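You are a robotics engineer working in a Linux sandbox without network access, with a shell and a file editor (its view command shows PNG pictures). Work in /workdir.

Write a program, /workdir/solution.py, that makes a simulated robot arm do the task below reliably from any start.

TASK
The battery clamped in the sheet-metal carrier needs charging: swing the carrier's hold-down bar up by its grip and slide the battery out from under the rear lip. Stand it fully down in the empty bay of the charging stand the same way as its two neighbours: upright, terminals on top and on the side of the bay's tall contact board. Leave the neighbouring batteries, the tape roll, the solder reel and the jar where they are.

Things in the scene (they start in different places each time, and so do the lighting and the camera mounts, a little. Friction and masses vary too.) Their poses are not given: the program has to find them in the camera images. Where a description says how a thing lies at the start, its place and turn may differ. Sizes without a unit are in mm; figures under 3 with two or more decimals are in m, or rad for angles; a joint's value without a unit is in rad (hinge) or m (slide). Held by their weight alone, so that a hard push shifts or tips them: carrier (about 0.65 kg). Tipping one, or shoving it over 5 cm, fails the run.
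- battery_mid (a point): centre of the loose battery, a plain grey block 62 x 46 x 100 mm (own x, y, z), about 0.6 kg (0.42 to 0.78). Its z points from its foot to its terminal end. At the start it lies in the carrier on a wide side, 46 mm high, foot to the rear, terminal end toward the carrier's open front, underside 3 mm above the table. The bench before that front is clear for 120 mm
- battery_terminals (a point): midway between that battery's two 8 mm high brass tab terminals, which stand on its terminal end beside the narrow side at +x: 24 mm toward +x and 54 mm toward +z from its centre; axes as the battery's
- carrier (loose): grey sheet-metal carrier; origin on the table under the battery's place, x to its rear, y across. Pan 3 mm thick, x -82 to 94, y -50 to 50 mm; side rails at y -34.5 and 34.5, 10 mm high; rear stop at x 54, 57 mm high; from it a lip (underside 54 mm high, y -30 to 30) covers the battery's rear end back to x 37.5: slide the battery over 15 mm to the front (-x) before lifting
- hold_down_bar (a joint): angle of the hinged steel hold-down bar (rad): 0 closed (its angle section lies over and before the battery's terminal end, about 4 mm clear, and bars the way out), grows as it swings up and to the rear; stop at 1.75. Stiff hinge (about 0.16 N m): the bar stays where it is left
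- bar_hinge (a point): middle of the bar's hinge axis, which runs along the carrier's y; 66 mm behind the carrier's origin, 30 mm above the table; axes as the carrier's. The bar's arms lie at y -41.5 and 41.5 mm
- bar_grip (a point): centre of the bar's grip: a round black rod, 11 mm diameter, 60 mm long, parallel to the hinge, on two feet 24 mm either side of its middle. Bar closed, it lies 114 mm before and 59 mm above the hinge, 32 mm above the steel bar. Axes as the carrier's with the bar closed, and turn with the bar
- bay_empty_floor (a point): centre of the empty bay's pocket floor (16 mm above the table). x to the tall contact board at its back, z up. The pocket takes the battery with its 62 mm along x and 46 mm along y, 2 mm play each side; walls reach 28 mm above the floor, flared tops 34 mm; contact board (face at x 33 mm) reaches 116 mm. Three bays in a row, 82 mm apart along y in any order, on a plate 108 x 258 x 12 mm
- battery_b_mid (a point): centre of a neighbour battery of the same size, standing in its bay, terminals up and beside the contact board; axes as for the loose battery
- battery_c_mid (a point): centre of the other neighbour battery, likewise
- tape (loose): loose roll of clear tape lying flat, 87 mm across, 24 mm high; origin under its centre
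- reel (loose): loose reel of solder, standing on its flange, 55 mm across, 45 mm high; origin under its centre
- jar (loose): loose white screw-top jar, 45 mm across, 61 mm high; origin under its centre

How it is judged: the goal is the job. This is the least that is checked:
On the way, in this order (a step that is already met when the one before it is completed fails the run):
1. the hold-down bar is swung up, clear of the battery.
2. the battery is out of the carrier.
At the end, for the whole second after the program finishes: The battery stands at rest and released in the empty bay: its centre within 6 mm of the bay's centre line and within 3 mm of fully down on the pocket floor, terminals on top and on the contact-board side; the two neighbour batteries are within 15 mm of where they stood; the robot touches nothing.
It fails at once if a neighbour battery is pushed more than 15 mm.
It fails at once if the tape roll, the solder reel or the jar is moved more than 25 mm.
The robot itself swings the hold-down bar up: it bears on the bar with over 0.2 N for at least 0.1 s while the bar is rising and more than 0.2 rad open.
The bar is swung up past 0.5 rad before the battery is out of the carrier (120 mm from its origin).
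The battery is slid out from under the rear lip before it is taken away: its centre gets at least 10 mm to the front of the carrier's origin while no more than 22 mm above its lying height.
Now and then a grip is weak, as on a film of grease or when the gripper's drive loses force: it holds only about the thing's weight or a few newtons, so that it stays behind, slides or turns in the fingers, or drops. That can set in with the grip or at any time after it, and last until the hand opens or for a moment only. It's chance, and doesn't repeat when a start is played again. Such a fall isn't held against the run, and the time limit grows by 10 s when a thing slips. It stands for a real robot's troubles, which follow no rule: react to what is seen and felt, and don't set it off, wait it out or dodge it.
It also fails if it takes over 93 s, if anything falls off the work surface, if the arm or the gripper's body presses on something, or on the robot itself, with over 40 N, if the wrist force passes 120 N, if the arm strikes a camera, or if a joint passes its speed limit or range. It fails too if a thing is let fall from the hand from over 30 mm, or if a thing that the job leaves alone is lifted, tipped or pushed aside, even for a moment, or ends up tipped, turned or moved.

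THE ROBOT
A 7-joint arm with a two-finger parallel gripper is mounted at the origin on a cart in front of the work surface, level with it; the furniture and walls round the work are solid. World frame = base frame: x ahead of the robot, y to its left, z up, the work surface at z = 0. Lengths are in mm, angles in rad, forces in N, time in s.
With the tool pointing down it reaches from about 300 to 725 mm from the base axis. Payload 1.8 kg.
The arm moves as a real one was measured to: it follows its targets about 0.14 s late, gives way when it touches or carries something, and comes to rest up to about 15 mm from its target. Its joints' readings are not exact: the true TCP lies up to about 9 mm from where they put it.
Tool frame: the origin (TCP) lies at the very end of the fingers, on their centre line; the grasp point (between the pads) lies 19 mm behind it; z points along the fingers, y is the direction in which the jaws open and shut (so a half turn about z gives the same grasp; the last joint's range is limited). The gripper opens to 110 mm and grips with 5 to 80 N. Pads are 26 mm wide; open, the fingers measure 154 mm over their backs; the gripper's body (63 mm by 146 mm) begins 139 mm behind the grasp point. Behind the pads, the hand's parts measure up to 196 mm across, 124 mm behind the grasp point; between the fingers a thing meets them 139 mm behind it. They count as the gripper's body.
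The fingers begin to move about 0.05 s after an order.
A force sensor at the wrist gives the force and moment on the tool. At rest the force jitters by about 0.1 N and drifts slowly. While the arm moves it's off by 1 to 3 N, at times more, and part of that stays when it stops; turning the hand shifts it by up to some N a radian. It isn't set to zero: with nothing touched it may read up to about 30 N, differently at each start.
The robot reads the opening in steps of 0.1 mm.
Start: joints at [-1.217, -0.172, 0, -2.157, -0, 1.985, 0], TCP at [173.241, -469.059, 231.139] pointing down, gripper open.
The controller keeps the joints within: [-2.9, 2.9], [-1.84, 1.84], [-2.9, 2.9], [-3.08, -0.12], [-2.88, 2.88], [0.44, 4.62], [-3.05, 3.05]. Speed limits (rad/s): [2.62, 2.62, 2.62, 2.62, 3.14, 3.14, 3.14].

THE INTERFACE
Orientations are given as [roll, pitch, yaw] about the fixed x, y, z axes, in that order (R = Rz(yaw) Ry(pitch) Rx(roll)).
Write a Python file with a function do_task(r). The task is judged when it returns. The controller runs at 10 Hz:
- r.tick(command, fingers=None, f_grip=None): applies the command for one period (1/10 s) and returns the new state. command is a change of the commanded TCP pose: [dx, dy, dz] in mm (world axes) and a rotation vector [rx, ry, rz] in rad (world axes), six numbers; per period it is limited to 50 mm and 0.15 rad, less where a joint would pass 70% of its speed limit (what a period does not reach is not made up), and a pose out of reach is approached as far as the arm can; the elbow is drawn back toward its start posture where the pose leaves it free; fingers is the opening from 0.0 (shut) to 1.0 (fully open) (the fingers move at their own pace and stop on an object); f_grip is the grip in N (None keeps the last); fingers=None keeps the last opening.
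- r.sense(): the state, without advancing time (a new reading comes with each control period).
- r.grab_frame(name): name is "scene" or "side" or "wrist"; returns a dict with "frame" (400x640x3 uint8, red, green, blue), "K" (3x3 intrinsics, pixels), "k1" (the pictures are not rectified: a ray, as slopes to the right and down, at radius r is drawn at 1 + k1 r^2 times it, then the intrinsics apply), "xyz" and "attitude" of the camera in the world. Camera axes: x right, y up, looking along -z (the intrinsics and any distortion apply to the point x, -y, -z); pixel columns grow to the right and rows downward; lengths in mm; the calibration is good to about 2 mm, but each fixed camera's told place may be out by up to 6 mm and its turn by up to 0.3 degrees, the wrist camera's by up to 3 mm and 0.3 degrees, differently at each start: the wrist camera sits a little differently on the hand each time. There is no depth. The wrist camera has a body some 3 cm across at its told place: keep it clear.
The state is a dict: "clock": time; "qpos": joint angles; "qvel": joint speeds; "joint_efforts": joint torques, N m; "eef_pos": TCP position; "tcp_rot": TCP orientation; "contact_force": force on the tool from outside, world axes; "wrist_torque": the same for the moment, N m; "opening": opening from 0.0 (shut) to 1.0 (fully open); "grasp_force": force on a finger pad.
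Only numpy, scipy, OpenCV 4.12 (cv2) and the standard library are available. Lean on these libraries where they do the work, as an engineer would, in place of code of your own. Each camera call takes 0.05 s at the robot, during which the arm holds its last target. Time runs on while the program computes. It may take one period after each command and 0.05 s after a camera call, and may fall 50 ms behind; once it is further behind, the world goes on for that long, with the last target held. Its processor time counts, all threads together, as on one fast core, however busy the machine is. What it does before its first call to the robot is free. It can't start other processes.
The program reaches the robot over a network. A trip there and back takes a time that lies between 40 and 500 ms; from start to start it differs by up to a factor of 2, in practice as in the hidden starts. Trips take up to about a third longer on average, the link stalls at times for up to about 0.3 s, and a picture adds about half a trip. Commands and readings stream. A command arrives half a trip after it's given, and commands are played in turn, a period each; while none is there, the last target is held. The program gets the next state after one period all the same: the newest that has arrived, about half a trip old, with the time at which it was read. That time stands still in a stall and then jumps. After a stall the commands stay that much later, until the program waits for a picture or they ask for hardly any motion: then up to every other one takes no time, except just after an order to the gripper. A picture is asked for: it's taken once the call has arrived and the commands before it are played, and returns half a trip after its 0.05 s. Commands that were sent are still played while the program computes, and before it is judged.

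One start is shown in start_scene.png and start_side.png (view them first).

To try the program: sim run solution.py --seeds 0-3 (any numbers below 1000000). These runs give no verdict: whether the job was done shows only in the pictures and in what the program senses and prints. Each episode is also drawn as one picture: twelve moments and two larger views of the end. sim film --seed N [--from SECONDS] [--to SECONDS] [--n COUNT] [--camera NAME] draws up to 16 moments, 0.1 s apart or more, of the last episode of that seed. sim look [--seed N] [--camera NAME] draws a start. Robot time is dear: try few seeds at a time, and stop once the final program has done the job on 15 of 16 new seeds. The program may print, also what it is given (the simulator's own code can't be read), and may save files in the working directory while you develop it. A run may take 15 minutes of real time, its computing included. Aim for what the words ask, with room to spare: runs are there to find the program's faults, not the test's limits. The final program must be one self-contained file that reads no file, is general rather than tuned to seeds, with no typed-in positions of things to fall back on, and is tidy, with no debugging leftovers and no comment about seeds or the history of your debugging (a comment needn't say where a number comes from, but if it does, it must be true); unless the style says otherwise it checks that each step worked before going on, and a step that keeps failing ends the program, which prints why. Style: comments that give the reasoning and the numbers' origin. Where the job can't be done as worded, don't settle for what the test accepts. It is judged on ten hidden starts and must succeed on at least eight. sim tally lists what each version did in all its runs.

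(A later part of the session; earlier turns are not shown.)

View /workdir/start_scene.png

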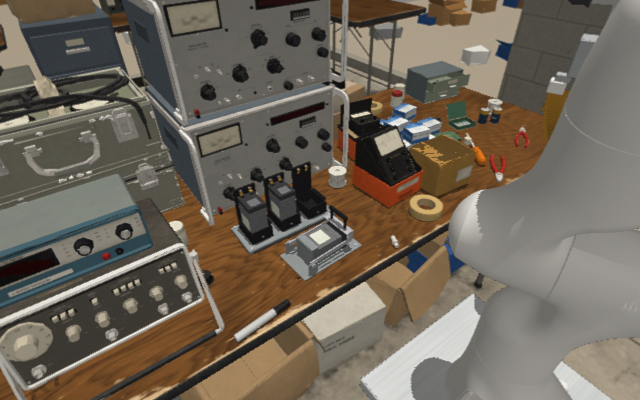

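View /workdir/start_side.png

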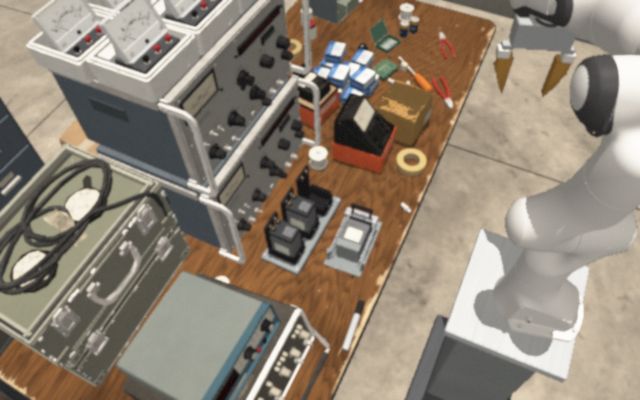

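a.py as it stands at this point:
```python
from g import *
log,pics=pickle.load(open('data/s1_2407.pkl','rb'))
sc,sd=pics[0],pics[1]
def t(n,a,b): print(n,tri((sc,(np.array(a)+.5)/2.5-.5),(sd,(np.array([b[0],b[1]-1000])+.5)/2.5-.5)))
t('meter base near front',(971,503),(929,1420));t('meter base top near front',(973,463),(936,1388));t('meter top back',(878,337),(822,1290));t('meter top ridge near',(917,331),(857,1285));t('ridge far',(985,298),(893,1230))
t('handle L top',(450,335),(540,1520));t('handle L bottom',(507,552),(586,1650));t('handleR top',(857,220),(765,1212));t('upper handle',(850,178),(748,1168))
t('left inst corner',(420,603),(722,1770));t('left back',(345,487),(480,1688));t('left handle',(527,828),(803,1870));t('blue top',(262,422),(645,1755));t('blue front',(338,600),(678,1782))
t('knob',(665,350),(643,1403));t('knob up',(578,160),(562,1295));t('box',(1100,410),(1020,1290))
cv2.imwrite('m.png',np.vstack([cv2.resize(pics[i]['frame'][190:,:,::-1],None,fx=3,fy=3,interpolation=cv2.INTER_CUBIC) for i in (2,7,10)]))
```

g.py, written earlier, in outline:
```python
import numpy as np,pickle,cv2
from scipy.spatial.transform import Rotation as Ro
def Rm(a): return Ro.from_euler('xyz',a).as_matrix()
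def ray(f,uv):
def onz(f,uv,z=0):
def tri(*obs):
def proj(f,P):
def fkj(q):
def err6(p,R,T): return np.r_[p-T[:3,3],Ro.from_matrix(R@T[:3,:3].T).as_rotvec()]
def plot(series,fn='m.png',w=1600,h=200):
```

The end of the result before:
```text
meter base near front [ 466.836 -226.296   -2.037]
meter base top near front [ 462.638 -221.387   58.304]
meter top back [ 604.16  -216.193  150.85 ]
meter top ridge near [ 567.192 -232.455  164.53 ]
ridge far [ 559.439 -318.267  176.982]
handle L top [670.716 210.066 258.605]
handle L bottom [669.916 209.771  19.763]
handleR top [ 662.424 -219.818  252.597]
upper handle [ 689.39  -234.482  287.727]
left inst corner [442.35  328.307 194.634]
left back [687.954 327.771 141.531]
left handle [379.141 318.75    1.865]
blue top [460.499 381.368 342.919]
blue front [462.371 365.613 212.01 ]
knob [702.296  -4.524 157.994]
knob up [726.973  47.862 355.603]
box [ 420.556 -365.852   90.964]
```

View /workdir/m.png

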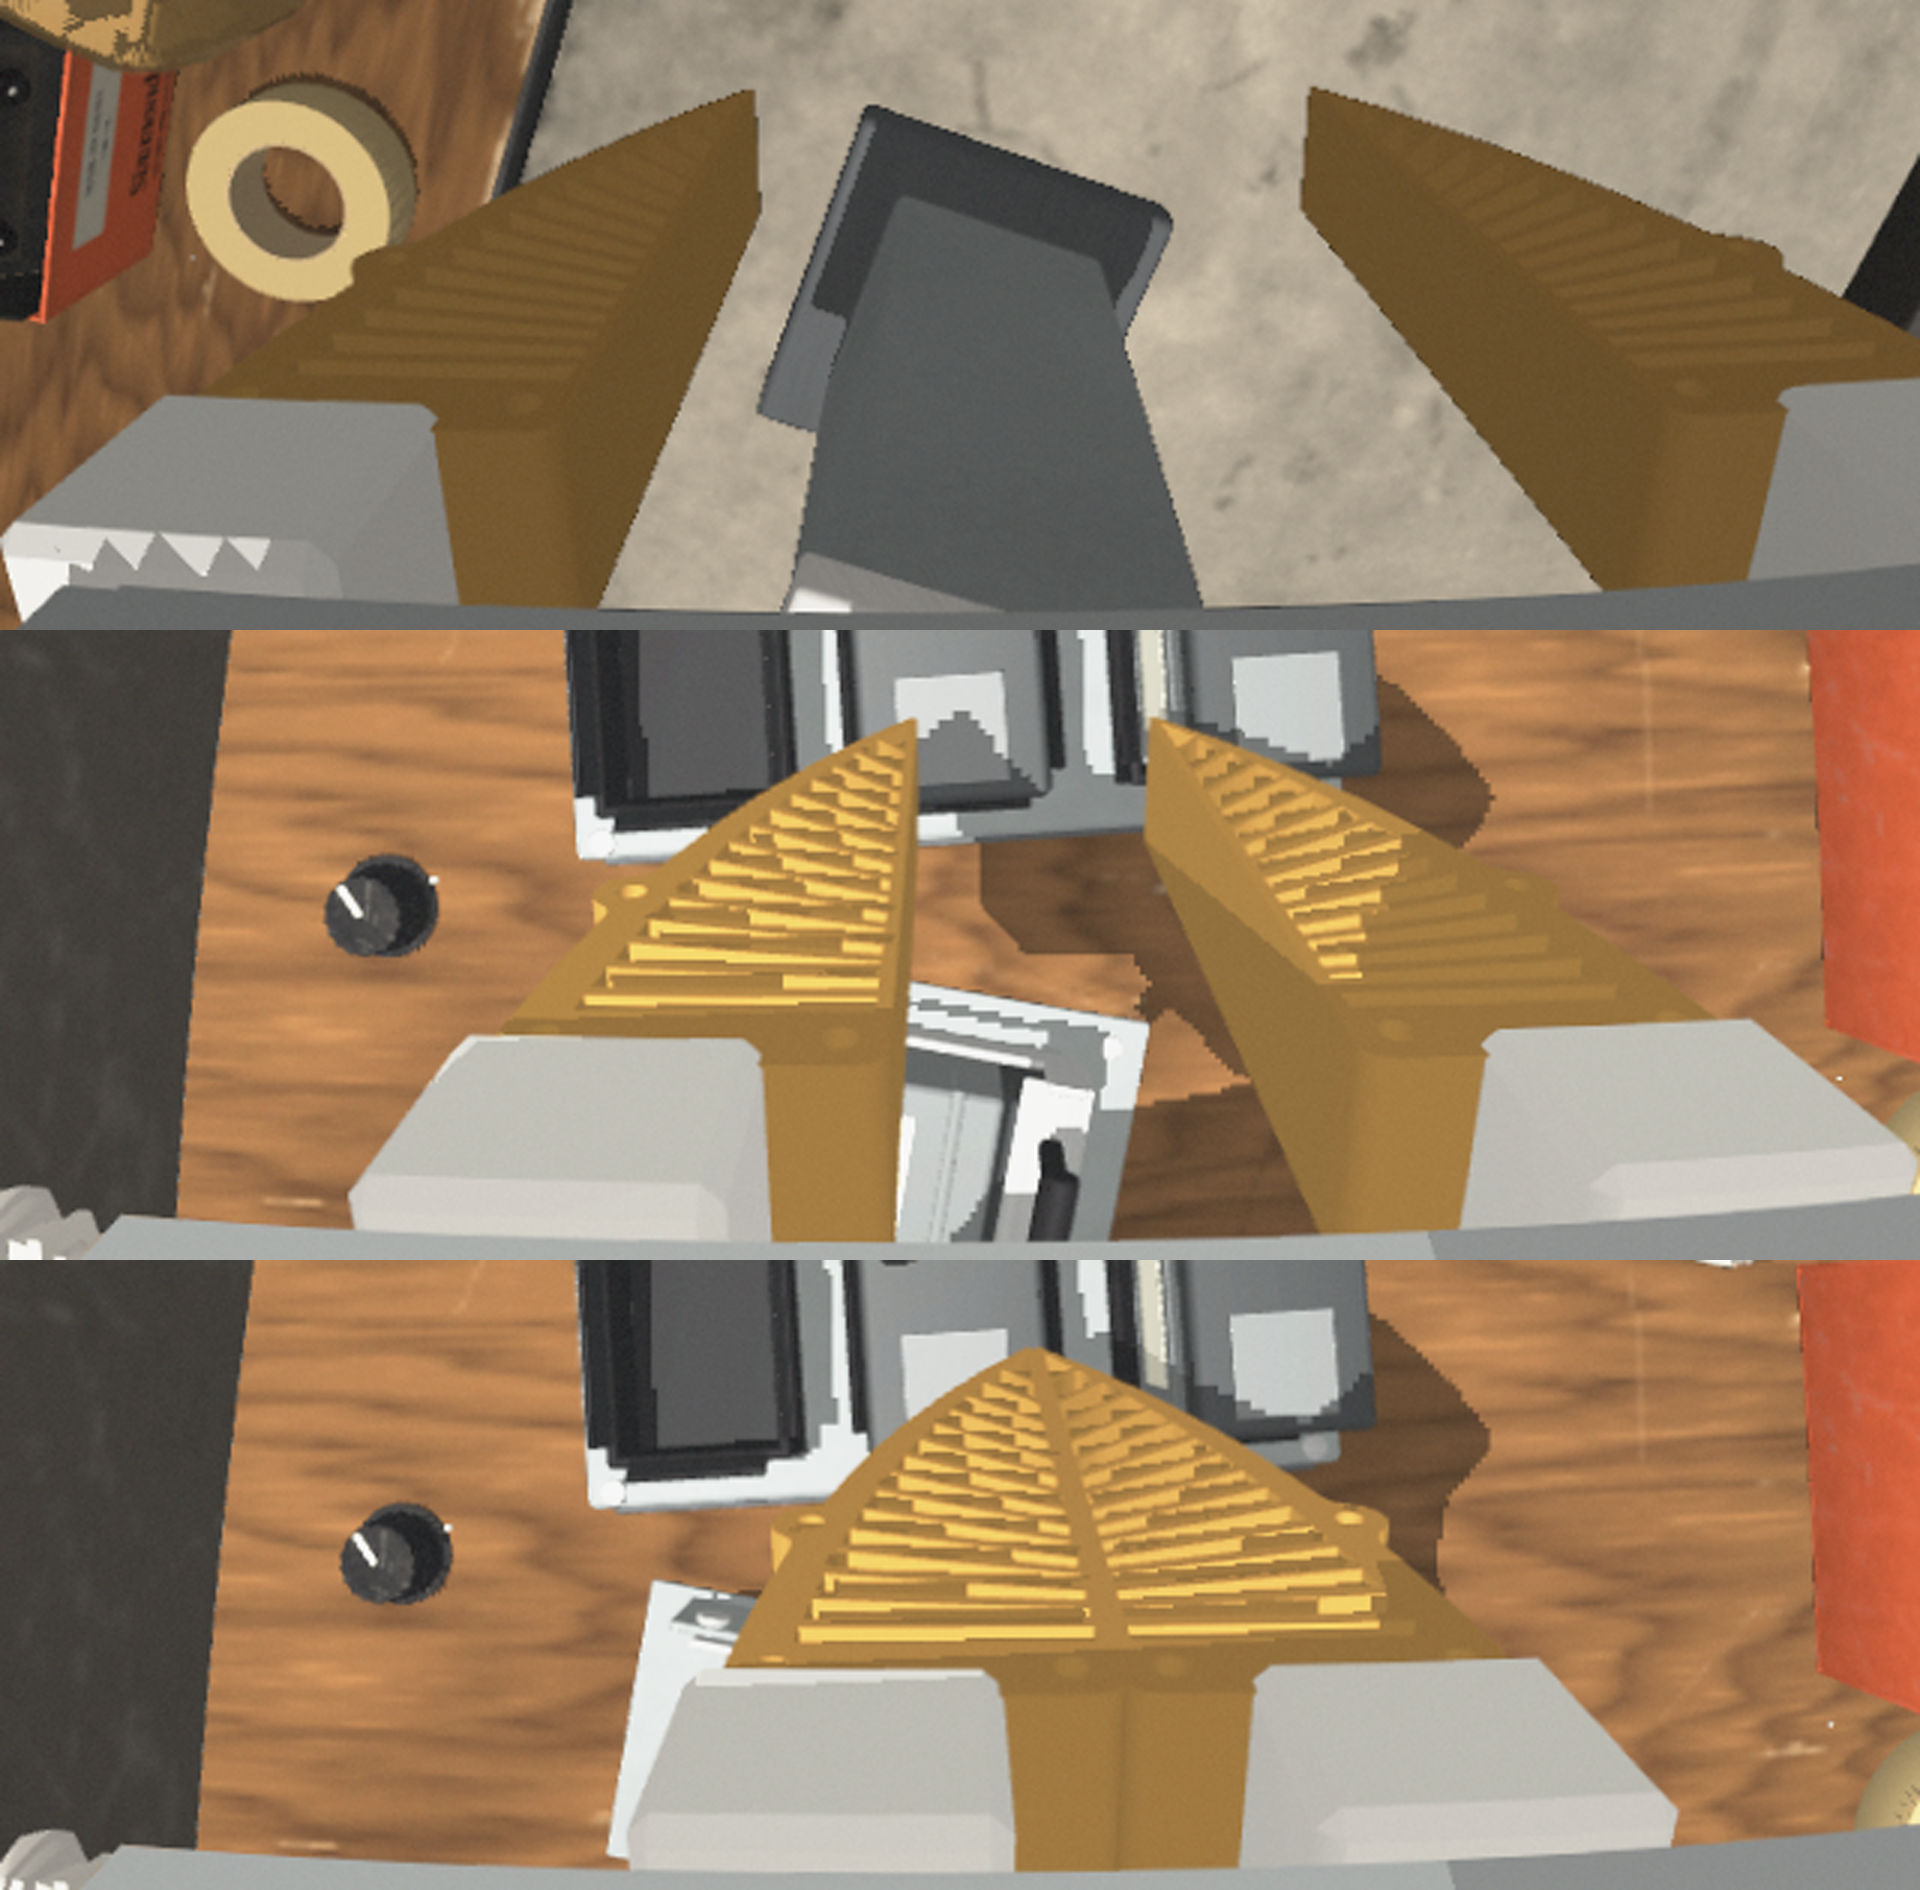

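```bash
cd /workdir; mkdir -p src; cat > src/a_head.py <<'E'
"""Take a battery out of its carrier and stand it in the empty bay of a charger.

Lying, the battery can only be gripped across its 62 mm side, and in the bay the
contact board leaves no room for a finger on that side. So the job is:
  1. swing the hold-down bar up by its grip;
  2. grip the battery with the hand leaning, slide it out, pitch it a quarter
     turn and stand it on the bench;
  3. grip it from above across its 46 mm side and lower it into the bay.
Things are located by fitting their edges in wrist pictures. The battery is
looked at after each step and the next step follows from how it lies, which
also deals with one that has slipped or dropped.

Units: mm, rad, N, s. Poses are 4 x 4 matrices in the world frame.
"""
from itertools import product

import cv2
import numpy as np
from scipy.spatial.transform import Rotation

X, Y, Z = np.eye(3)
DEG = np.pi / 180

# Sizes from the task description.
BATTERY = np.array([31.0, 23.0, 50.0])      # half sizes
HINGE = np.array([66.0, 0.0, 30.0])         # in the carrier's frame
GRIP = np.array([-114.0, 0.0, 59.0])        # from the hinge, bar closed
BAYS = (-82.0, 0.0, 82.0)
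BAY_FLOOR = 16.0
BAY_RIM = BAY_FLOOR + 34.0
STROKE = 110.0
PAD_BACK = 19.0                             # grasp point behind the TCP
WEIGHT = 5.9                                # 0.6 kg, until it has been weighed


class Failed(Exception):
    """The job cannot go on."""


class Retry(Exception):
    """This attempt went wrong; look again and make another."""


# ---------------------------------------------------------------- geometry

def pose(p=(0, 0, 0), turn=(0, 0, 0)):
    """Pose from a position and a rotation vector."""
    T = np.eye(4)
    T[:3, :3] = cv2.Rodrigues(np.array(turn, float))[0]
    T[:3, 3] = p
    return T


def apply(T, points):
    return np.asarray(points, float) @ T[:3, :3].T + T[:3, 3]


def local(T, points):
    return (np.asarray(points, float) - T[:3, 3]) @ T[:3, :3]


def relative(A, B):
    """B in the frame of A."""
    return np.linalg.solve(A, B)


def difference(A, B):
    """Shift and rotation vector, in world axes, that take pose B to pose A."""
    turn = Rotation.from_matrix(A[:3, :3] @ B[:3, :3].T).as_rotvec()
    return np.r_[A[:3, 3] - B[:3, 3], turn]


def moved(T, change):
    """Inverse of difference()."""
    out = pose(turn=change[3:]) @ T
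    out[:3, 3] = T[:3, 3] + change[:3]
    return out


def heading(v):
    return np.arctan2(v[1], v[0])


def wrap(angle):
    return (angle + np.pi) % (2 * np.pi) - np.pi


def unit(v):
    return v / (np.linalg.norm(v, axis=-1, keepdims=True) + 1e-9)


def block(x, y, z):
    """A box, as (pose, half sizes), from its three coordinate ranges."""
    span = np.array([x, y, z], float)
    return pose(span.mean(1)), np.ptp(span, axis=1) / 2


def placed(T, boxes):
    return [(T @ B, half) for B, half in boxes]


def clearance(points, boxes):
    """Least signed distance from the points to the boxes."""
    least = np.inf
    for B, half in boxes:
        d = np.abs(local(B, points)) - half
        signed = np.linalg.norm(np.maximum(d, 0), axis=1) + np.minimum(d.max(1), 0)
        least = min(least, signed.min())
    return least


def hidden(eye, points, boxes):
    """Which points have a box between them and the eye (slab test)."""
    out = np.zeros(len(points), bool)
    for B, half in boxes:
        start = local(B, eye)
        ray = local(B, points) - start + 1e-9
        inner = half - 0.3                  # a box does not hide its own surface
        a, b = (-inner - start) / ray, (inner - start) / ray
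        enter, leave = np.minimum(a, b).max(1), np.maximum(a, b).min(1)
        out |= (enter < leave) & (enter < 1) & (leave > 0)
    return out


E
cat > src/b_vis.py <<'E'
# ------------------------------------------------------------------ vision

# What an edge looks like: any contrast, lighter inside, darker inside, or grey
# inside and wood outside. What a patch looks like: the order of View.tones.
ANY, LIGHTER, DARKER, ON_WOOD = range(4)
WOOD, NOT_WOOD, METAL, BLACK = range(4)


class View:
    """One picture, its camera, and the boxes (the hand) that stand in its way."""

    def __init__(self, shot, screens=()):
        self.K, self.k1 = np.asarray(shot["K"]), float(shot["k1"])
        self.eye = np.asarray(shot["xyz"], float)
        self.axes = Rotation.from_euler("xyz", shot["attitude"]).as_matrix() * [1, -1, -1]
        self.screens = list(screens)
        self.rgb = np.ascontiguousarray(shot["frame"])
        red, green, blue = cv2.split(self.rgb.astype(np.float32))
        total = red + green + blue
        # On a log scale an edge is as strong in shadow as in light.
        self.light = np.log(total / 3 + 25)
        # Red minus blue is about 0.25 of the sum on the bench, under 0.08 on greys.
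        self.wood = np.clip(((red - blue) / (total + 30) - 0.06) / 0.14, 0, 1)
        self.black = np.clip((85 - total / 3) / 30, 0, 1)
        self.maps = None

    def project(self, points):
        return self.pixels((points - self.eye) @ self.axes)

    def pixels(self, q):
        """Pixel coordinates of points given in camera axes."""
        x, y = q[..., 0] / q[..., 2], q[..., 1] / q[..., 2]
        # The cap keeps points far outside the picture from folding back into it.
        scale = 1 + self.k1 * np.minimum(x * x + y * y, 1.5)
        (fx, _, cx), (_, fy, cy) = self.K[:2].tolist()
        return np.stack([fx * scale * x + cx, fy * scale * y + cy], -1)

    def sees(self, points, boxes=()):
        uv = self.project(points)
        inside = ((uv > 3) & (uv < np.array(self.light.shape[::-1]) - 4)).all(1)
        return inside & ~hidden(self.eye, points, self.screens + list(boxes))

    def index(self, uv):
        """Nearest rows and columns; points outside land on the border."""
        h, w = self.light.shape
        return (np.clip(uv[..., 1] + 0.5, 0, h - 1).astype(np.int32),
                np.clip(uv[..., 0] + 0.5, 0, w - 1).astype(np.int32))

    def search_maps(self):
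        """Tone likelihoods, and nearness to an edge in each of 8 directions."""
        if self.maps is None:
            blind = np.ones(self.light.shape, np.uint8)
            blind[1:-1, 1:-1] = 0
            for B, half in self.screens:
                uv = self.project(apply(B, half * list(product((-1, 1), repeat=3))))
                cv2.fillConvexPoly(blind, cv2.convexHull(uv.astype(np.int32)), 1)
            grey = 1 - self.wood
            tones = np.array([self.wood, grey, grey * (1 - self.black), grey * self.black])
            both = np.dstack([self.light, 0.4 * self.wood])
            both = cv2.GaussianBlur(both, (0, 0), 0.8) * 400
            gx, gy = (cv2.Sobel(both, cv2.CV_32F, *d) for d in ((1, 0), (0, 1)))
            at = np.nonzero(cv2.Canny(gx.astype(np.int16), gy.astype(np.int16), 130, 220))
            slope = gx[at] + 1j * gy[at]
            slope = slope[np.arange(len(slope)), np.abs(slope).argmax(1)]
            sector = np.angle(slope) * 8 / np.pi
            near = np.empty((8,) + blind.shape, np.float32)
            for k in range(8):
                free = np.ones_like(blind)
                free[at] = np.abs((sector - k + 4) % 8 - 4) > 0.9
                near[k] = np.maximum(1 - cv2.distanceTransform(free, cv2.DIST_L2, 3) / 7, 0)
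            # What cannot be seen counts as a middling match.
            tones[:, blind > 0] = 0.5
            near[:, blind > 0] = 0.35
            self.maps = tones, near
        return self.maps


def sample(image, uv):
    return cv2.remap(image, uv.astype(np.float32), None, cv2.INTER_LINEAR,
                     borderMode=cv2.BORDER_REPLICATE)


class Model:
    """A thing as points along its edges, patches of known tone and solid boxes."""

    def __init__(self):
        self.edges = np.zeros((0, 5, 3))    # point, along, outward, two face normals
        self.looks = np.zeros(0, int)
        self.patches = np.zeros((0, 3))
        self.tones = np.zeros(0, int)
        self.solids = []

    def line(self, middle, half, outward, normals, look, step):
        n = max(2, int(2 * np.linalg.norm(half) / step))
        rows = [[middle + t * half, unit(half), outward, *normals]
                for t in np.linspace(-0.85, 0.85, n)]
        self.edges = np.concatenate([self.edges, rows])
        self.looks = np.r_[self.looks, [look] * n]

    def rectangle(self, centre, u, v, look, step=3):
        """Outline of a flat mark with half sides u and v, facing along u x v."""
        normal = unit(np.cross(u, v))
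        for out, along in ((u, v), (-u, v), (v, u), (-v, u)):
            self.line(centre + out, along, unit(out), (normal, normal), look, step)

    def box(self, box, look, step=6):
        B, half = box
        self.solids.append(box)
        for k, s, t in product(range(3), (-1, 1), (-1, 1)):
            i, j = (k + 1) % 3, (k + 2) % 3
            a, b = s * B[:3, i], t * B[:3, j]
            self.line(B[:3, 3] + a * half[i] + b * half[j], B[:3, k] * half[k],
                      unit(a + b), (a, b), look, step)

    def patch(self, tone, xs, ys, zs):
        points = list(product(xs, ys, zs))
        self.patches = np.concatenate([self.patches, points])
        self.tones = np.r_[self.tones, [tone] * len(points)]

    def include(self, other, T):
        edges = other.edges @ T[:3, :3].T
        edges[:, 0] += T[:3, 3]
        self.edges = np.concatenate([self.edges, edges])
        self.looks = np.r_[self.looks, other.looks]
        self.solids += placed(T, other.solids)

    def visible_edges(self, view, T, others):
        """Indices of the edge points that the view can show."""
        points = apply(T, self.edges[:, 0])
        to_eye = unit(local(T, view.eye) - self.edges[:, 0])
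        faces = (np.einsum("nij,nj->ni", self.edges[:, 3:], to_eye) > 0.03).sum(1)
        flat = (self.edges[:, 3] == self.edges[:, 4]).all(1)
        # On a box, "inside" and "outside" only mean something on the silhouette.
        shown = np.where(flat | (self.looks == ANY), faces > 0, faces == 1)
        return np.flatnonzero(shown & view.sees(points, placed(T, self.solids) + list(others)))

    def match(self, view, T, ids, reach):
        """Look up to `reach` pixels across each edge for its place in the picture.

        Returns the offsets (pixels), their weights (0 to 1) and their derivatives
        with respect to a change of pose.
        """
        edges = self.edges[ids] @ T[:3, :3].T
        arm = edges[:, 0]
        points = arm + T[:3, 3]
        uv = view.project(points)
        slope = np.stack([view.project(points + e) - uv for e in (X, Y, Z)], -1)
        across = unit(np.einsum("nij,nj->ni", slope, edges[:, 1]))[:, ::-1] * [1, -1]
        across *= np.sign(np.einsum("ni,nij,nj->n", across, slope, edges[:, 2]))[:, None]
        steps = np.arange(-reach - 1.5, reach + 1.6, 0.5)
        line = uv[:, None] + steps[:, None] * across[:, None]
        light, wood = (p[:, 4:] - p[:, :-4]
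                       for p in (sample(view.light, line), sample(view.wood, line)))
        contrast = np.choose(self.looks[ids, None], [
            np.hypot(light, 0.5 * wood), -light, light, wood * (0.5 + np.abs(light))])
        left, mid, right = contrast[:, :-2], contrast[:, 1:-1], contrast[:, 2:]
        steps = steps[3:-3]
        strength = np.clip((mid - 0.04) / 0.12, 0, 1) * ((mid >= left) & (mid > right))
        appeal = strength * (0.5 + np.minimum(mid, 0.5)) / (1 + (steps / (0.6 * reach)) ** 2)
        best = np.arange(len(ids)), appeal.argmax(1)
        bend = np.maximum(2 * mid[best] - left[best] - right[best], 1e-6)
        offset = steps[best[1]] + np.clip(0.25 * (right[best] - left[best]) / bend, -0.5, 0.5)
        shift = np.einsum("ni,nij->nj", across, slope)
        return offset, strength[best], np.c_[shift, np.cross(arm, shift)]

    def fit(self, view, guess, spread, others=(), reach=8):
        """Refine a pose by robust least squares on the edges.

        `spread` holds, one per row, the changes of pose that are plausible (one
        standard deviation each). Returns the pose and the share of its visible
        edges that the picture bears out.
        """
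        T, amount = guess, np.zeros(len(spread))
        for k, span in enumerate((reach, reach, max(reach // 2, 3), 3, 2)):
            if k in (0, 3):
                ids = self.visible_edges(view, T, others)
                if len(ids) < 15:
                    return guess, 0.0
            offset, strength, J = self.match(view, T, ids, span)
            J, change = J @ spread.T, np.zeros(len(spread))
            for scale in (0.6 * span, 0.35 * span, 0.25 * span):
                # Neighbouring points share their errors, hence the factor below 1.
                w = 0.5 * strength / (1 + ((offset - J @ change) / scale) ** 2) ** 2
                change = np.linalg.solve(J.T * w @ J + np.eye(len(spread)),
                                         J.T @ (w * offset) - amount)
            amount = amount + change
            T = moved(guess, amount @ spread)
        return T, float(np.mean(strength * (np.abs(offset - J @ change) < 1.2)))

    def search(self, view, turns, places, count):
        """The `count` best distinct poses among all pairs of a turn and a place."""
        tones, near = view.search_maps()
        R = (view.axes.T @ turns).astype(np.float32).transpose(0, 2, 1)
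        at = ((places - view.eye) @ view.axes).astype(np.float32)
        # The patches are cheap and weed out most; the edges rank the rest.
        patches = self.patches.astype(np.float32) @ R
        score = np.array([tones[(self.tones,) + view.index(view.pixels(at[:, None] + p))].mean(1)
                          for p in patches])
        keep = np.argsort(-score, axis=None)[:6000]
        keep = keep[score.flat[keep] > score.max() - 0.15]
        i, j = np.unravel_index(keep, score.shape)
        edges = self.edges[::max(1, len(self.edges) // 70)].astype(np.float32)
        point, along, first, second = ((edges[:, k] @ R)[i] for k in (0, 1, 3, 4))
        point += at[j, None]
        shown = np.minimum(np.einsum("abk,abk->ab", first, point),
                           np.einsum("abk,abk->ab", second, point)) < -0.1 * point[..., 2]
        run = along[..., :2] * point[..., 2:] - point[..., :2] * along[..., 2:]
        sector = np.rint(np.arctan2(run[..., 0], -run[..., 1]) * (8 / np.pi)).astype(int) % 8
        hits = near[(sector,) + view.index(view.pixels(point))]
        score = score[i, j] + (hits * shown).sum(1) / np.maximum(shown.sum(1), 1)
        found = []
        while len(found) < count and score.max() > 0:
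            k = score.argmax()
            T = pose(places[j[k]])
            T[:3, :3] = turns[i[k]]
            found.append((score[k], T))
            alike = np.einsum("nij,ij->n", turns, turns[i[k]]) > 1 + 2 * np.cos(25 * DEG)
            score[alike[i] & (np.linalg.norm(places[j] - T[:3, 3], axis=1) < 14)] = 0
        return found


def yaws(step):
    """Rotation matrices for a full turn about the vertical."""
    return Rotation.from_rotvec(np.outer(np.arange(0, 2 * np.pi - 1e-6, step), Z)).as_matrix()


E
cat > t1.py <<'E'
exec(open('src/a_head.py').read()+open('src/b_vis.py').read())
from g import *
import time,glob
c=Model();c.box(block((-82,94),(-50,50),(0,3)),ON_WOOD,4);c.solids+=[block((-56,70),(-44,44),(3,57))]
c.rectangle(HINGE+GRIP,5.5*X,30*Y,DARKER)
c.patch(METAL,(-76,0,40,88),(-44,0,44),(3,));c.patch(WOOD,(-92,104),(-40,0,40),(0,));c.patch(WOOD,(-70,0,80),(-60,60),(0,));c.patch(BLACK,(-48,),(-24,-12,0,12,24),(89,))
s=Model();s.box(block((-54,54),(-129,129),(0,12)),ON_WOOD,4);s.solids+=[block((-38,42),(y-30,y+30),(12,130)) for y in BAYS]
s.patch(METAL,(-48,),np.linspace(-120,120,7),(12,));s.patch(WOOD,(-64,),np.linspace(-120,120,5),(0,));s.patch(WOOD,(-45,),(-140,140),(0,));s.patch(BLACK,(33,),[y+d for y in BAYS for d in(-20,20)],(130,))
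rows=[]
for fn in sorted(glob.glob('data/s1_*')):
    log,pics=pickle.load(open(fn,'rb'))
    sp=np.diag([10,10,5,.005,.005,.1])
    v=View(pics[4]);t=time.time()
    f=c.search(v,yaws(6*DEG),np.array(list(product(range(400,480,6),range(0,160,6),[0]))),1);T,sc=c.fit(v,f[0][1],sp);print(T[:3,3],heading(T[:,0])/DEG,sc,time.time()-t)
    v=View(pics[6])
    f=s.search(v,yaws(4*DEG),np.array(list(product(range(560,640,6),range(0,160,6),[0]))),1);S,sc=s.fit(v,f[0][1],sp);print(S[:3,3],heading(S[:,0])/DEG,sc)
    rows.append(np.hstack([rectify(pics[4],T@pose([0,0,49]),(-60,60),(-50,50),6),rectify(pics[6],S@pose([0,0,116]),(-50,50),(-50,50),6),rectify(pics[6],S@pose([0,0,132]),(10,60),(-50,50),6),rectify(pics[6],S@pose([0,82 if '2407' in fn else -82,50]),(-60,10),(-50,50),6)]))
cv2.imwrite('m.png',np.vstack(rows))
E
python3 t1.py
```

View /workdir/m.png

```text
Traceback (most recent call last):
  File "/workdir/t1.py", line 14, in <module>
    f=c.search(v,yaws(6*DEG),np.array(list(product(range(400,480,6),range(0,160,6),[0]))),1);T,sc=c.fit(v,f[0][1],sp);print(T[:3,3],heading(T[:,0])/DEG,sc,time.time()-t)
  File "<string>", line 316, in search
  File "<string>", line 186, in search_maps
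cv2.error: OpenCV(4.12.0) /io/opencv/modules/imgproc/src/canny.cpp:864: error: (-215:Assertion failed) _dx.type() == CV_16SC1 || _dx.type() == CV_16SC3 in function 'Canny'
```

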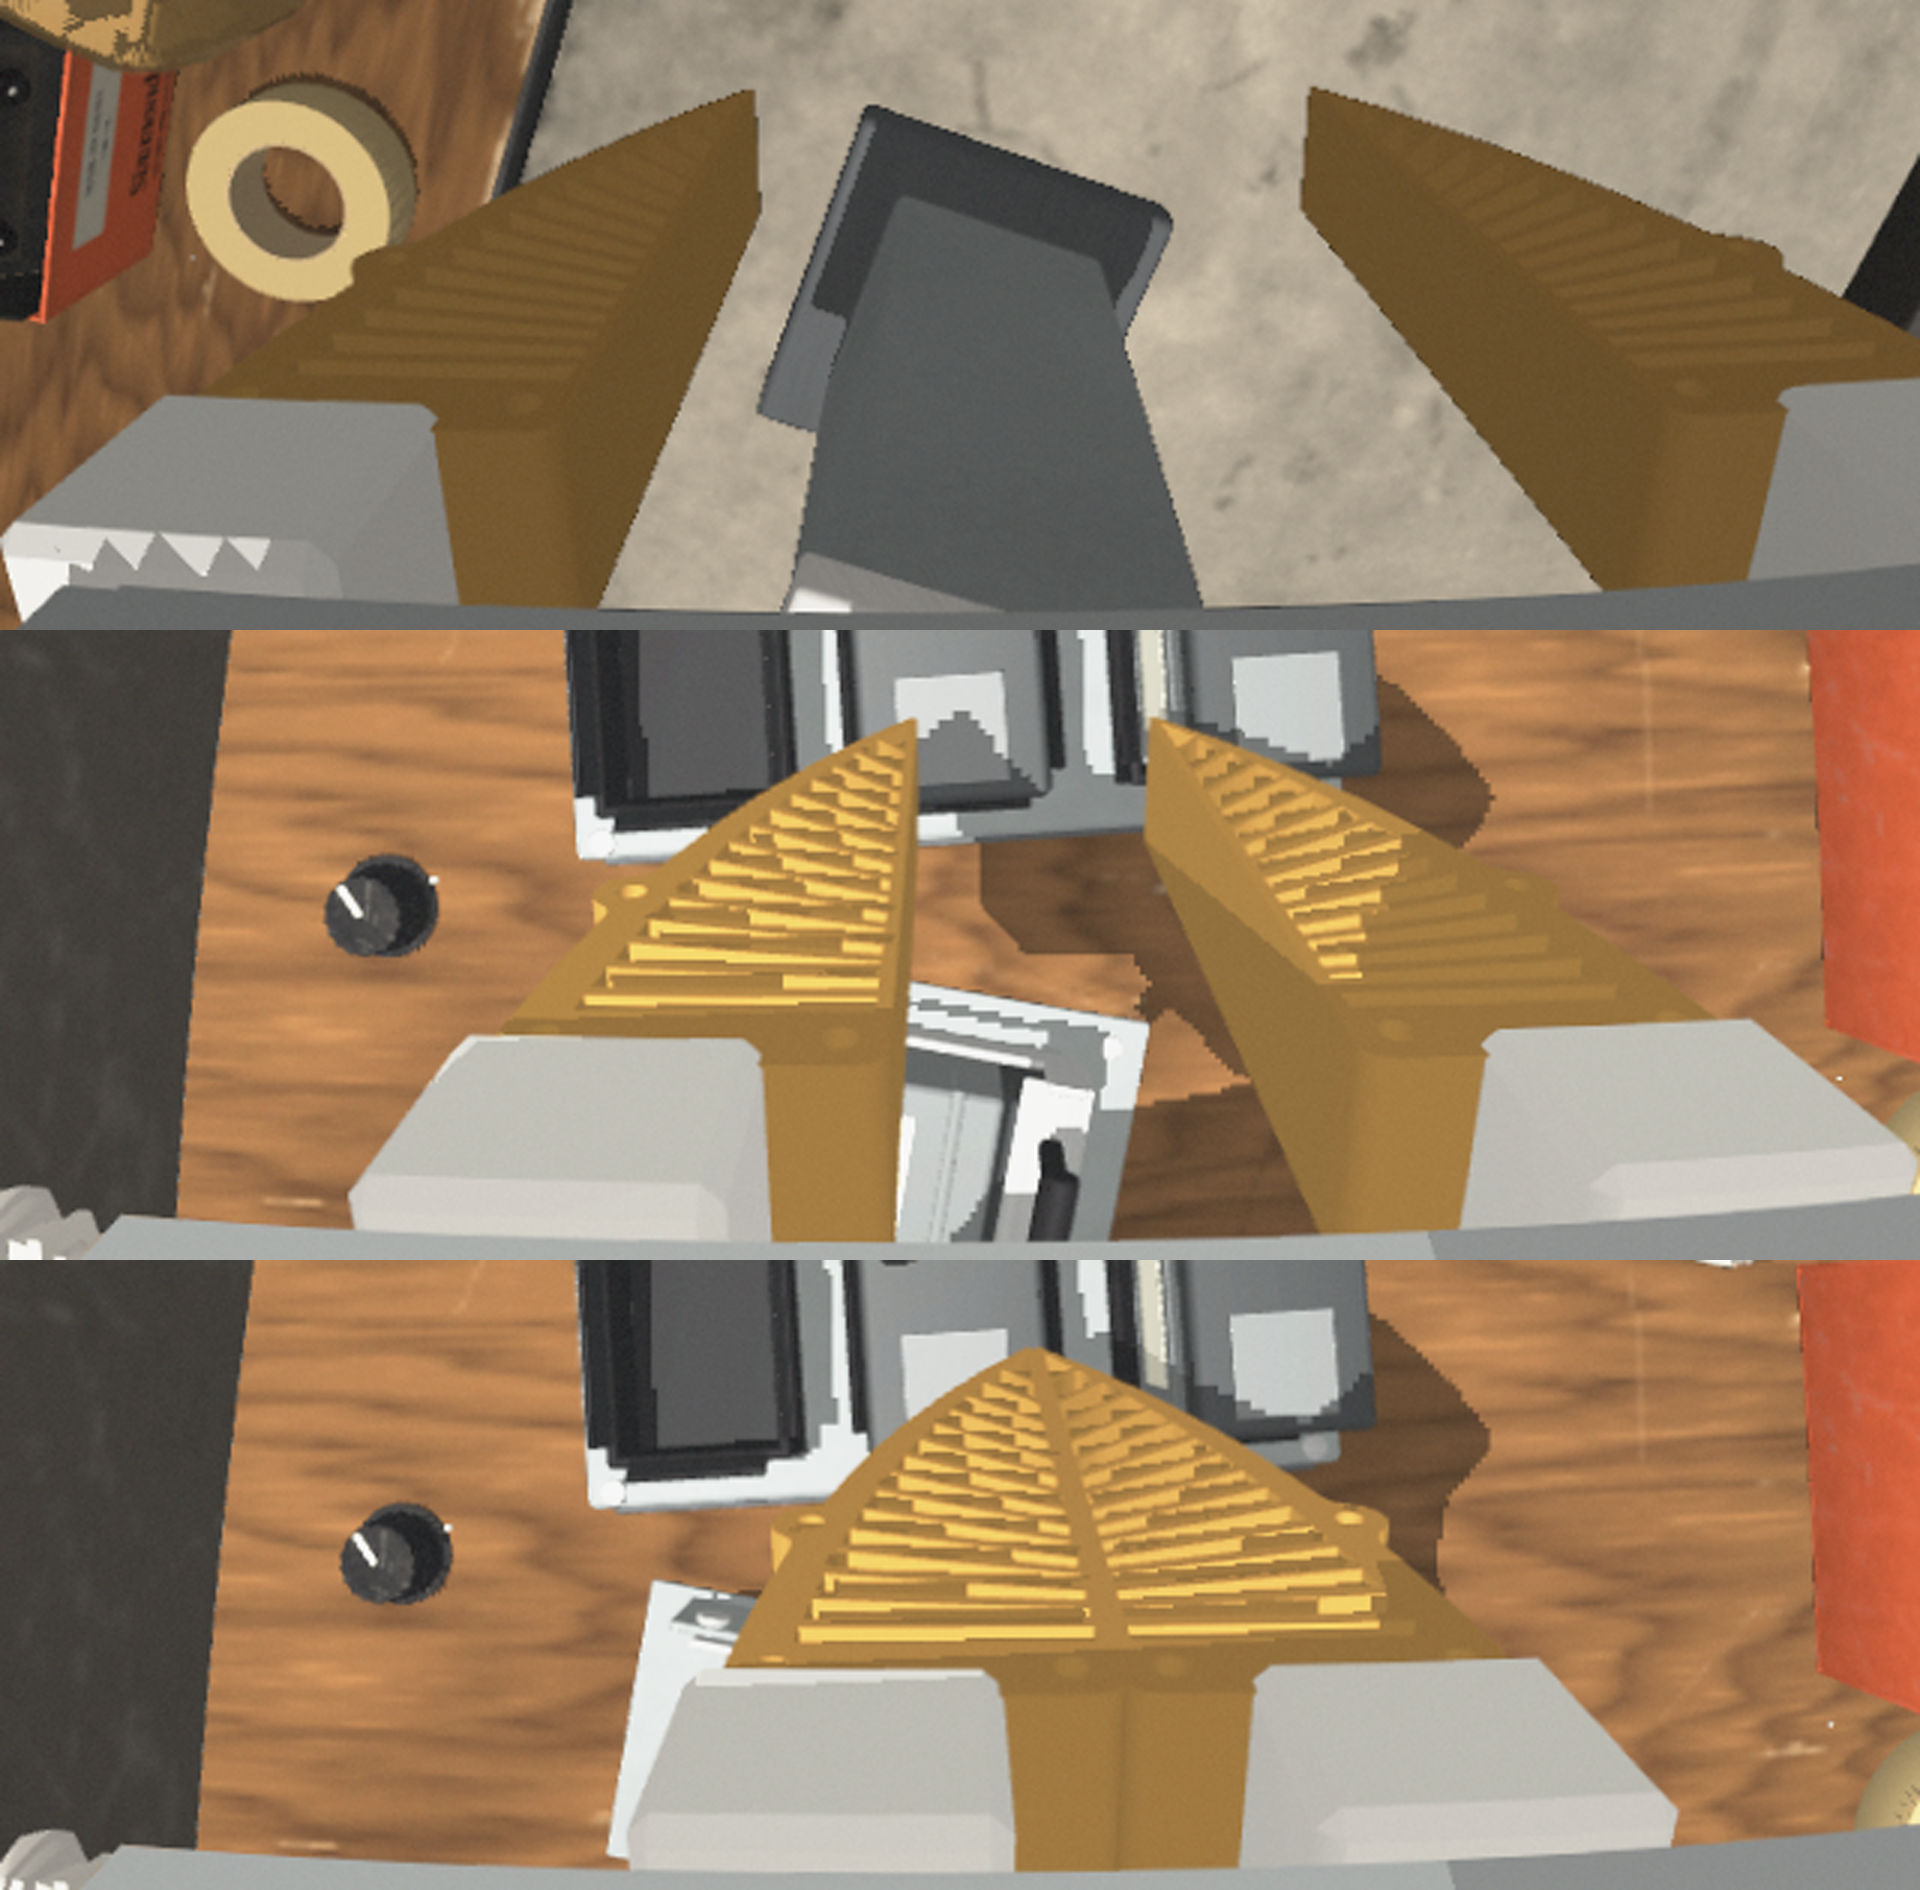

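```bash
cd /workdir; python3 - <<'E'
s=open('src/b_vis.py').read()
a=s.index("            gx, gy = (cv2.Sobel");b=s.index("            near = np.empty")
s=s[:a]+'''            slope = cv2.Sobel(both, -1, 1, 0) + 1j * cv2.Sobel(both, -1, 0, 1)
            size = np.abs(slope)
            slope = np.where(size[..., 0] > size[..., 1], slope[..., 0], slope[..., 1])
            at = np.nonzero(cv2.Canny(slope.real.astype(np.int16), slope.imag.astype(np.int16),
                                      130, 220))
            sector = np.angle(slope[at]) * 8 / np.pi
'''+s[b:]
open('src/b_vis.py','w').write(s)
E
python3 t1.py
```

View /workdir/m.png

```text
[438.468  69.627   0.633] 108.04495896888807 0.75 0.0755617618560791
[612.819  42.529   2.585] -0.5783785628964191 0.8987341523170471
[453.902 123.957  10.044] 78.9537492899058 0.8666666746139526 0.04877972602844238
[603.545  97.86    3.216] 2.8608220721247326 0.824999988079071
[455.611  -1.14    4.764] -83.34266741801727 0.7082555890083313 0.054926395416259766
[613.411  31.108   2.306] 1.3071631240892012 0.9102563858032227
```

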